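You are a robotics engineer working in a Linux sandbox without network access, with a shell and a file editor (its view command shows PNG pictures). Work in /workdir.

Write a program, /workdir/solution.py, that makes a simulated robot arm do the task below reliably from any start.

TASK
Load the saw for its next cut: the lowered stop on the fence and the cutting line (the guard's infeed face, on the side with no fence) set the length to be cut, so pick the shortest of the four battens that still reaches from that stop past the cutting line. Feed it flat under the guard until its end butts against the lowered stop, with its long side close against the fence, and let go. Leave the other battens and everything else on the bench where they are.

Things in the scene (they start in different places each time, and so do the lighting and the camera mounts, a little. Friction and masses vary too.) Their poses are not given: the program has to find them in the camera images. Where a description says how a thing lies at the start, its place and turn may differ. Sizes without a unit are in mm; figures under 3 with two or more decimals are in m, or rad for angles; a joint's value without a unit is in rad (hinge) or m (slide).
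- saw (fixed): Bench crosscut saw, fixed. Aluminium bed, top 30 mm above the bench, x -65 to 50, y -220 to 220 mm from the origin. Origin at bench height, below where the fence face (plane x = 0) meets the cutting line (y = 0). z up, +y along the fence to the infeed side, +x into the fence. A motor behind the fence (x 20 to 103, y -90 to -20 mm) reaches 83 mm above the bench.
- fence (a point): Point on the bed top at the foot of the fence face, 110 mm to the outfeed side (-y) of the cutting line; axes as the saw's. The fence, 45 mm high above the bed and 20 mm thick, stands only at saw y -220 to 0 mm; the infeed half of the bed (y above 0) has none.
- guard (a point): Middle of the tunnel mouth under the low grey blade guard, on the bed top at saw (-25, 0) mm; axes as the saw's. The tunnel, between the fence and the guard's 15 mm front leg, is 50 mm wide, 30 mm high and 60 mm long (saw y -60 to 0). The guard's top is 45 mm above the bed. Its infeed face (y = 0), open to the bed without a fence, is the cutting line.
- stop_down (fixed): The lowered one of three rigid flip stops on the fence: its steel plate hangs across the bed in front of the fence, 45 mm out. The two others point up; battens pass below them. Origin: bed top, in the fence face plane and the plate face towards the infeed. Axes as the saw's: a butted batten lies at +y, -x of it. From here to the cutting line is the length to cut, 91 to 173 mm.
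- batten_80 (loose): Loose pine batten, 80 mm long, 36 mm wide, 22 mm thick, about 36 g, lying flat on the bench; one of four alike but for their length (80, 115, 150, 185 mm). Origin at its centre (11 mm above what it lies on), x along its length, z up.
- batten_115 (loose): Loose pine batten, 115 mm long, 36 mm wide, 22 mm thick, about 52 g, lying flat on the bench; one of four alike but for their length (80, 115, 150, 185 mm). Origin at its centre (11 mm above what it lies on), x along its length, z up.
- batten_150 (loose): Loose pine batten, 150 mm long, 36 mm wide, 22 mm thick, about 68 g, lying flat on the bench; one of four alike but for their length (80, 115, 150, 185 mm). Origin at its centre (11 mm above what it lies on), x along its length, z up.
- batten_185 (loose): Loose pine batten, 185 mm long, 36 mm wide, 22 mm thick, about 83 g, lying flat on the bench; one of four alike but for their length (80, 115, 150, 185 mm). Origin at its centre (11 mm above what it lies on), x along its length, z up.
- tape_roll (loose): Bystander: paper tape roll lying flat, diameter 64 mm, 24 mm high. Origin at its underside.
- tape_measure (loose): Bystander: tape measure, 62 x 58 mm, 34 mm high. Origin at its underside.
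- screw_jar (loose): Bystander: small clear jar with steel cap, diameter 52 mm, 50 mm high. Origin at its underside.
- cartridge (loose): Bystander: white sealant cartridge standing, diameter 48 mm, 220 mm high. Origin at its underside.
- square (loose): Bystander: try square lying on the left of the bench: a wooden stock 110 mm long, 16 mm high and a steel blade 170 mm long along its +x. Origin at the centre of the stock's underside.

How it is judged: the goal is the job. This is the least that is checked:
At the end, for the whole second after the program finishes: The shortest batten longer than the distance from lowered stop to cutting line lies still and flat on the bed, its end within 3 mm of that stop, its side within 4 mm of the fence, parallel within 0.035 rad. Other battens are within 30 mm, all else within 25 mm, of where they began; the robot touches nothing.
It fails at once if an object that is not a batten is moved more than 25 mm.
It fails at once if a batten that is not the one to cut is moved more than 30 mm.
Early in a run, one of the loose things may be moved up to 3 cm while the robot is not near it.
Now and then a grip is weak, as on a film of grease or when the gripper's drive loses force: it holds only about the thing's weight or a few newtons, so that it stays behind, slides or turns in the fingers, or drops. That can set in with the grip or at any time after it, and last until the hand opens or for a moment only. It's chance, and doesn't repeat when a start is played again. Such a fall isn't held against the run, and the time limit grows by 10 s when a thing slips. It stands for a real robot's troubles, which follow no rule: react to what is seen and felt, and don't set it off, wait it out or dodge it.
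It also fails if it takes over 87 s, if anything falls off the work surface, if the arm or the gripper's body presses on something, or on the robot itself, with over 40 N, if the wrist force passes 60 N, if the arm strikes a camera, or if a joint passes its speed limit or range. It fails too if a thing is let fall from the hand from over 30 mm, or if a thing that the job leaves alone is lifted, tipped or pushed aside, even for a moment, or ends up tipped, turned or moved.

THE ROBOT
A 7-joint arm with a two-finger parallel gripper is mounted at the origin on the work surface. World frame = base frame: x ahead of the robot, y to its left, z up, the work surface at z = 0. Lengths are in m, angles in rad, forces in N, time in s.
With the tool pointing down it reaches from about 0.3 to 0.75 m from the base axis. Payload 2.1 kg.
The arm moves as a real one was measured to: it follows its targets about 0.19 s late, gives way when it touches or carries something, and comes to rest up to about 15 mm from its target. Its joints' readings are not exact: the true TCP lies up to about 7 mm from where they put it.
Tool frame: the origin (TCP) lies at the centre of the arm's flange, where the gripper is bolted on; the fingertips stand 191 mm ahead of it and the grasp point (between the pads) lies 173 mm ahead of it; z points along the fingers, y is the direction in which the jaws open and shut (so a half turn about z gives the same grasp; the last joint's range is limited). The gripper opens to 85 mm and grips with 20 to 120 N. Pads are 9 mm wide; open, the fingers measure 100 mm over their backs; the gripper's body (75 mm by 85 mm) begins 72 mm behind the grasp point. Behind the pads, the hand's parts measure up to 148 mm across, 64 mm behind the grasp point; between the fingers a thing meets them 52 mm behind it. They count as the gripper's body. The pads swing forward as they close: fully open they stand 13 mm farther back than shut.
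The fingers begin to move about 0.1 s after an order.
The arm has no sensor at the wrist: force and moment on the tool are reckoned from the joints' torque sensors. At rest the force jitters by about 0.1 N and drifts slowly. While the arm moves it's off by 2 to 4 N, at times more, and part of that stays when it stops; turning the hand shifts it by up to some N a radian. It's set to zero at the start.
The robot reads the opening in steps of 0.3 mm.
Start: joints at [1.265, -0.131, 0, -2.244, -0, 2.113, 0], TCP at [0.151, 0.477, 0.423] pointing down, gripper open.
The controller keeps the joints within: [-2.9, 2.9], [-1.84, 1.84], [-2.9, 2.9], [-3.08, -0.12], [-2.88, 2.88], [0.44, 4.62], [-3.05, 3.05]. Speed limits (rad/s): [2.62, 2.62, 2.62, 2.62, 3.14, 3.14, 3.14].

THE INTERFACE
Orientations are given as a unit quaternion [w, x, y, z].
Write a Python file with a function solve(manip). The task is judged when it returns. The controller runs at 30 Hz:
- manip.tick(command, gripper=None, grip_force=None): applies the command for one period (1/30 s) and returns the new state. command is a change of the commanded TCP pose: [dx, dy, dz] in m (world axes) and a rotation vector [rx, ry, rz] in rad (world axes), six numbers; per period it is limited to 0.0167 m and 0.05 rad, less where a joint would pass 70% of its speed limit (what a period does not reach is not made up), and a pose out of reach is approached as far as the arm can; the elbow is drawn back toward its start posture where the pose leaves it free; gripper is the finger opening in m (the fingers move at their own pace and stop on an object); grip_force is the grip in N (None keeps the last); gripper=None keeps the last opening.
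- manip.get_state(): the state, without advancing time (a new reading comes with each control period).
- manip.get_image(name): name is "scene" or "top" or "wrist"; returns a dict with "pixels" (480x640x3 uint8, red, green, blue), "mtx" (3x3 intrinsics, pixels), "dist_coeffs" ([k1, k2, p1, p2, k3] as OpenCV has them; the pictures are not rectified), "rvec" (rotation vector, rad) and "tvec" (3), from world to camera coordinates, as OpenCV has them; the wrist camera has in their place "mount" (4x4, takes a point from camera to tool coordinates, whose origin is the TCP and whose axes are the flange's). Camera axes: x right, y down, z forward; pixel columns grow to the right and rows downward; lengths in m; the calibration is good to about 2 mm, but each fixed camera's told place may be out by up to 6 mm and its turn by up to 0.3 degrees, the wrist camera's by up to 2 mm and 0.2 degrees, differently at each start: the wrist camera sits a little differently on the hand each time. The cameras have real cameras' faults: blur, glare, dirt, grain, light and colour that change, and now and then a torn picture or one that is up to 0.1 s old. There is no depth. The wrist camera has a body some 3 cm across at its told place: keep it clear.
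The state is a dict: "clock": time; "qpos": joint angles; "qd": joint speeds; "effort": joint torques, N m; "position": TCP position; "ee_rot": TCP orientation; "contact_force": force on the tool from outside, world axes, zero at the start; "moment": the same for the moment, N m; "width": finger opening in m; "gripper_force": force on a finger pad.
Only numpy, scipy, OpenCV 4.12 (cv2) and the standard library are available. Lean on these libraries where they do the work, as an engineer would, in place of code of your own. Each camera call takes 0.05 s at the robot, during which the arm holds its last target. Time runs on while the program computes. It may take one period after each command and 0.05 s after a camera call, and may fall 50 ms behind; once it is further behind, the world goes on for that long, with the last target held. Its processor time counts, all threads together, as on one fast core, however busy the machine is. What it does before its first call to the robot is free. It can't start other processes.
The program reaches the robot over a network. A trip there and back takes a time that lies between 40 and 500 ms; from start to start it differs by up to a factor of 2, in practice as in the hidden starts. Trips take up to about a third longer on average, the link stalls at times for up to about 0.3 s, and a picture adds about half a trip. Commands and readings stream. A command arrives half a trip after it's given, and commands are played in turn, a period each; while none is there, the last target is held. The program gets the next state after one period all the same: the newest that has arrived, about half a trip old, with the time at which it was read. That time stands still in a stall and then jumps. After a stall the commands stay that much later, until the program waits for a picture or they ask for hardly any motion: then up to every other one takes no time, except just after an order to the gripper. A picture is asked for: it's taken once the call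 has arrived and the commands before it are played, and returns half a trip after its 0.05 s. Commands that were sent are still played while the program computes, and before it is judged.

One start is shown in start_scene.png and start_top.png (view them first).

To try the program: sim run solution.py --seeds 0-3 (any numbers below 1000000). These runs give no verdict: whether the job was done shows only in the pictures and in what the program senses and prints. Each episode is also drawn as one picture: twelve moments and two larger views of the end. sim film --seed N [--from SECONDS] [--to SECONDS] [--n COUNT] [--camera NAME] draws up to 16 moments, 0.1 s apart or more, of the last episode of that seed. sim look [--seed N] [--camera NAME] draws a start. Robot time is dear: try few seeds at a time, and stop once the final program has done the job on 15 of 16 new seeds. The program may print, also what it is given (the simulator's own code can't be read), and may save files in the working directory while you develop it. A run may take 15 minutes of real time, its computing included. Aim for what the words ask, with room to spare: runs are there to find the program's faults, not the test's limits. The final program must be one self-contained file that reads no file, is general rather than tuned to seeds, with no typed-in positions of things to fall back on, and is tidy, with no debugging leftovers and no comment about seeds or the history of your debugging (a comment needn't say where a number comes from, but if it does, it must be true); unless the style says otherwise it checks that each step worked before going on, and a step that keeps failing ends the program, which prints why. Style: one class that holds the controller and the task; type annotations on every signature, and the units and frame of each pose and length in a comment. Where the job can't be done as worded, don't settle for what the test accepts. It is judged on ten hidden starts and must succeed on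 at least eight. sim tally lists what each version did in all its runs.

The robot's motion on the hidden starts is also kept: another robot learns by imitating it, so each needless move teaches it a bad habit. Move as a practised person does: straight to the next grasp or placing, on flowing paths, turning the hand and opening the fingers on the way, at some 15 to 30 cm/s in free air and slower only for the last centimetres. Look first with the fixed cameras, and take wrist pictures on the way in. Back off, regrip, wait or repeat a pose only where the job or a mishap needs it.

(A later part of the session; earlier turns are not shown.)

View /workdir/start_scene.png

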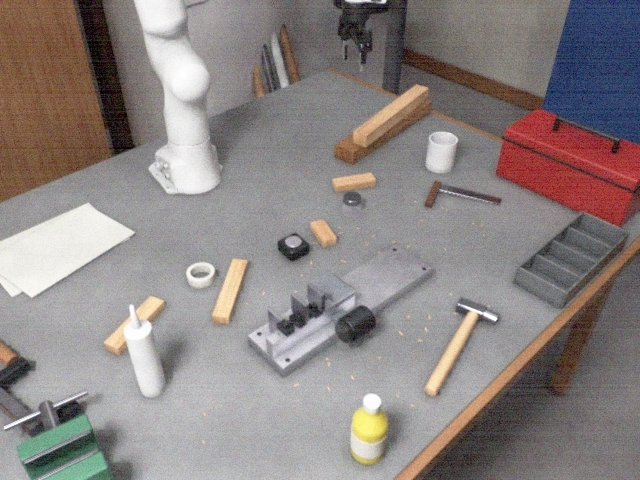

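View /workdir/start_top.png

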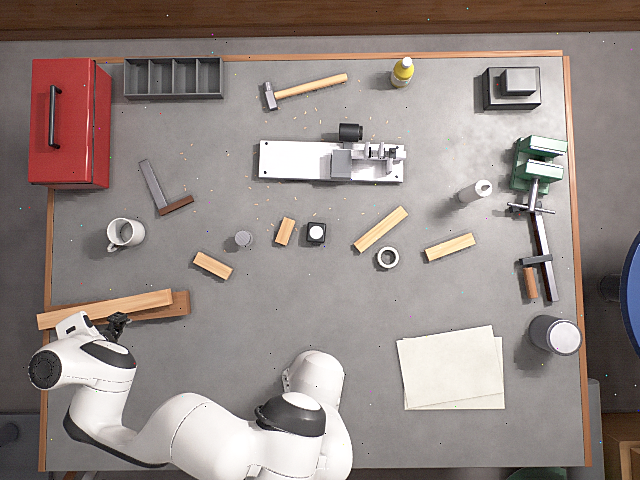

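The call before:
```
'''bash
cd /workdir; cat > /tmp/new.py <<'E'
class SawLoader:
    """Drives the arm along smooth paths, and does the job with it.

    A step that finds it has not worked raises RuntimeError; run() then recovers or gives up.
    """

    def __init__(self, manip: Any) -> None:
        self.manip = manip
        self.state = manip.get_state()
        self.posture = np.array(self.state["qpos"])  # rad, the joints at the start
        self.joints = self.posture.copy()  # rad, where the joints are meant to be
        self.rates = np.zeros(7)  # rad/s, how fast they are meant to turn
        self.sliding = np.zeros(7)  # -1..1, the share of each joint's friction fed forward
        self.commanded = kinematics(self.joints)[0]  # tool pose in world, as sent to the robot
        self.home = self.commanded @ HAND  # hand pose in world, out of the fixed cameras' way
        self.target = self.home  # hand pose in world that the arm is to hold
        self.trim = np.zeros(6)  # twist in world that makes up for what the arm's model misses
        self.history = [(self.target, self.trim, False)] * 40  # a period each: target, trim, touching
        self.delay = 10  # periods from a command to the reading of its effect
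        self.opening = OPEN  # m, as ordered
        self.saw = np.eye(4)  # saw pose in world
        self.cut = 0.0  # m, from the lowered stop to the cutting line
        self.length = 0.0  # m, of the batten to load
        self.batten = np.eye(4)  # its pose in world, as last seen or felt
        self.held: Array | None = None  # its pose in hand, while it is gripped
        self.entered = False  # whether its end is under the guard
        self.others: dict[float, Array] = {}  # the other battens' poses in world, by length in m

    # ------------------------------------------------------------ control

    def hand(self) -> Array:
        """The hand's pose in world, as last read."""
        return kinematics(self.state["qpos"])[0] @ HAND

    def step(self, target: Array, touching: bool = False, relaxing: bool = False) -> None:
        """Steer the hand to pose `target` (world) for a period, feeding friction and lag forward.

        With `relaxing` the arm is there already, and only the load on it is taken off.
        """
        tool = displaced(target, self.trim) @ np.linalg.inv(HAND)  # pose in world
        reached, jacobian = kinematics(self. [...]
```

View /workdir/pics/a.png

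View /workdir/pics/b.png

View /workdir/pics/c.png

```text
seed 1: ran (25.97 s, 0.11 s of it while the program computed)
  peaks {'wrist_N': 10.97, 'joint_speed': 0.45}
  printed:
      5.1 fit w      -1.6    0.3    3.2    0.0    0.2    7.0 sh 1.00 [1.9 3.  0.8]
     10.9 line_up w    1.5   -1.1    0.2    0.1   -3.0    0.3 sh 1.00 [ 2.4  1.6 -0.8]
     10.9 line_up g    8.7   -0.0    1.2    0.7   -0.0   -8.9 sh 1.00 [ 2.4  1.6 -0.8]
     17.7 inspect g    1.0    2.2   -0.0    0.0    0.0    4.4 sh 0.90 [ 1.5  2.6 -0.5]
     17.7 inspect w    0.2    1.2    0.0   -0.0    0.0  -20.9 sh 1.00 [ 1.5  2.6 -0.5]
    At 17.7 s the batten lies 3 mm from the fence and 1 mm from the stop; trying again.
     23.0 inspect g    0.2   -0.2   -0.1    0.0   -0.0    1.7 sh 0.89 [1.9 2.4 0.7]
     23.0 inspect w    0.1    0.2    0.0   -0.0   -0.0   -5.6 sh 0.97 [1.9 2.4 0.7]
    Loaded the 115 mm batten for a cut of 98 mm; by camera 1.5 mm from the fence, 0.8 mm from the stop.
    KEY 2.17975 cut 0.0985 delay 9 t 23.0
seed 2: ran (30.33 s, 0.11 s of it while the program computed)
  peaks {'wrist_N': 26.51, 'joint_speed': 0.67}
  printed:
      5.8 fit w      -2.0   -1.7    3.9   -0.7    0.0    1.7 sh 1.00 [-2.6 -0.6  1.2]
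    At 9.8 s the batten slipped out of the fingers; trying again.
     13.2 fit w      -2.1   -1.6    4.1   -0.9    0.1   -2.3 sh 1.00 [-2.1 -1.5  0.1]
    At 14.8 s the hand met something in its way; trying again.
     18.3 fit w      -3.1   -1.6    4.8   -0.7    0.1   -4.9 sh 1.00 [-1.  -0.1  1.2]
    At 20.2 s the fingers did not close on the batten; trying again.
     24.1 fit w      -3.0   -1.6    4.9   -0.9    0.1  -12.3 sh 1.00 [-1.4 -1.   1.8]
    GAVE UP the fingers did not close on the batten
    KEY 2.18545 cut 0.1290 delay 12 t 25.9
seed 3: ran (38.7 s, 0.99 s of it while the program computed)
  peaks {'wrist_N': 19.34, 'joint_speed': 0.35}
  printed:
      4.8 fit w      -3.7    0.2   -0.2   -0.0    0.3    0.2 sh 1.00 [-1.5  0.7 -0.5]
     10.1 line_up w   -0.2    0.9    0.2    0.0   39.6    0.9 sh 0.98 [-0.9 -0.  -2.5]
     10.1 line_up g    3.3   -0.0    1.1    0.6   -0.0  -16.3 sh 1.00 [-0.9 -0.  -2.5]
    At 11.3 s the hand met something in its way; trying again.
     15.2 fit w      -4.4    1.0    3.9    0.0   -0.1    4.1 sh 0.99 [-0.8 -0.9 -1.3]
     18.2 line_up w    0.7    0.9   -0.0    0.0    2.5    1.2 sh 1.00 [ 0.5 -1.8 -1.8]
     18.2 line_up g    0.8    0.0    0.2    0.6   -0.0   -1.4 sh 1.00 [ 0.5 -1.8 -1.8]
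     25.8 inspect g    1.0   -3.4   -1.2    0.0    0.1    5.0 sh 0.72 [-0.4 -0.8 -1.3]
    At 25.8 s the batten is not under the guard; trying again.
     28.5 fit w      -0.1    1.3    3.6   -0.0    0.0    5.6 sh 0.45 [-0.1 -0.3 -1.5]
     28.5 fit w      -0.2    0.7   -8.0   -0.1    3.8    0.0 sh 0.27 [-0.1 -0.3 -1.5]
     28.5 fit w       0.3    1.2   21.3   -3.5   21.3    5.6 sh 0.43 [-0.1 -0.3 -1.5]
     28.5 fit w      -0.0    2.9   -1.6  -17.6    8.1   11.2 sh 0.45 [-0.1 -0.3 -1.5]
     28.5 fit w      -0.0   -0.9   -3.7   12.7   13.4   -3.6 sh 0.45 [-0.1 -0.3 -1.5]
     29.4 fit w      -0.0    1.2    2.9    0.0    0.0    4.5 sh 0.46 [-0.5 -0.2 -0.9]
     29.4 fit w      -0.1    0.7   -7.3   -0.1    6.9    0.0 sh 0.26 [-0.5 -0.2 -0.9]
     29.4 fit w       0.3    1.0   18.8    5.8   35.5    3.1 sh 0.45 [-0.5 -0.2 -0.9]
     29.4 fit w      -0.0    3.7   -2.5  -34.1   -3.2   -1.9 sh 0.48 [-0.5 -0.2 -0.9]
     29.4 fit w      -0.0   -1.8   -5.1   17.4   -5.3    3.5 sh 0.48 [-0.5 -0.2 -0.9]
     30.2 fit w       0.3    1.9    3.4   -0.0    0.0  -22.0 sh 0.45 [ 0.3 -0.3  0. ]
     30.2 fit w       0.4    0.1    1.0    0.0   65.8   -0.0 sh 0.18 [ 0.3 -0.3  0. ]
     30.2 fit w       0.2    1.7   20.9   -8.8   14.7  -22.4 sh 0.44 [ 0.3 -0.3  0. ]
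     30.2 fit w       0.0    3.6   -1.4  -23.2   16.7  -18.2 sh 0.46 [ 0.3 -0.3  0. ]
     30.2 fit w       0.0   -0.7   -4.6   14.0  -18.2  -16.5 sh 0.46 [ 0.3 -0.3  0. ]
     31.1 fit w      -0.0    1.0    2.5    0.0   -0.0    6.0 sh 0.46 [-0.3 -0.1 -0.4]
     31.1 fit w      -0.4    2.0   -6.5   -0.1   15.2   -0.0 sh 0.34 [-0.3 -0.1 -0.4]
     31.1 fit w      -0.4    0.8   18.5    7.7  -50.5    3.4 sh 0.45 [-0.3 -0.1 -0.4]
     31.1 fit w       0.2    4.1   -3.3  -43.5  -47.9  -32.5 sh 0.47 [-0.3 -0.1 -0.4]
     31.1 fit w       0.2   -2.6   -6.0   21.5  -44.2   32.8 sh 0.47 [-0.3 -0.1 -0.4]
    At 31.1 s the wrist camera cannot make out the batten; trying again.
     33.5 fit w      -0.1    1.5    3.4   -0.0   -0.0    5.4 sh 0.43 [-0.2 -0.4 -2. ]
     33.5 fit w      -0.5    0.6   -8.3   -0.1    8.1    0.0 sh 0.27 [-0.2 -0.4 -2. ]
     33.5 fit w      -0.5    1.4   21.9  -12.2  -52.0    2.9 sh 0.42 [-0.2 -0.4 -2. ]
     33.5 fit w       0.1    2.6   -1.1   -9.4  -55.8  -37.0 sh 0.46 [-0.2 -0.4 -2. ]
     33.5 fit w       0.1   -0.5   -3.1    7.5  -54.7   39.3 sh 0.46 [-0.2 -0.4 -2. ]
     34.4 fit w      -0.0    2.0    2.6   -0.0    0.0    4.9 sh 0.45 [ 0.2 -0.1 -1.3]
     34.4 fit w      -0.4    0.7   -8.2   -0.1    4.6    0.0 sh 0.27 [ 0.2 -0.1 -1.3]
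     34.4 fit w      -0.0    1.8   18.6   -0.2   -9.5    2.9 sh 0.45 [ 0.2 -0.1 -1.3]
     34.4 fit w       0.1    4.6   -2.5  -41.6  -23.0  -15.8 sh 0.47 [ 0.2 -0.1 -1.3]
     34.4 fit w       0.1   -1.6   -6.2   21.7  -22.1   15.7 sh 0.47 [ 0.2 -0.1 -1.3]
     35.1 fit w      -0.1    1.9    2.9   -0.0    0.0    7.1 sh 0.46 [ 0.4 -0.1 -1.8]
     35.1 fit w      -0.4    0.7   -8.2   -0.1    5.6    0.0 sh 0.27 [ 0.4 -0.1 -1.8]
     35.1 fit w       0.4    1.8   19.4    0.7   33.3    4.9 sh 0.45 [ 0.4 -0.1 -1.8]
     35.1 fit w      -0.0    4.3   -2.0  -35.1   -3.5   -0.3 sh 0.49 [ 0.4 -0.1 -1.8]
     35.1 fit w      -0.0   -1.1   -5.5   17.0    4.7   -1.7 sh 0.48 [ 0.4 -0.1 -1.8]
     35.8 fit w      -0.0    0.8    3.1    0.0    0.0    0.8 sh 0.47 [ 0.5 -0.3 -1.6]
     35.8 fit w       0.3    0.7   -7.3   -0.1   -1.5   -0.0 sh 0.27 [ 0.5 -0.3 -1.6]
     35.8 fit w       0.2    0.7   19.7    6.5   15.5    0.3 sh 0.45 [ 0.5 -0.3 -1.6]
     35.8 fit w      -0.0    3.3   -2.7  -30.9   -0.7   -2.0 sh 0.48 [ 0.5 -0.3 -1.6]
     35.8 fit w      -0.0   -2.0   -4.7   18.0   -0.8   -0.9 sh 0.48 [ 0.5 -0.3 -1.6]
    GAVE UP the wrist camera cannot make out the batten
    KEY 2.15796 cut 0.1650 delay 9 t 35.8
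seed 1 drawn, picture: /workdir/pics/film_50_1.png
seed 2 drawn, picture: /workdir/pics/film_50_2.png
seed 3 drawn, picture: /workdir/pics/film_50_3.png
3 run
1 gap nose/guard 2.6 2.8 share 0.95
2 gap nose/guard 4.2 8.2 share 0.99
3 gap nose/guard 4.7 4.0 share 0.97
```

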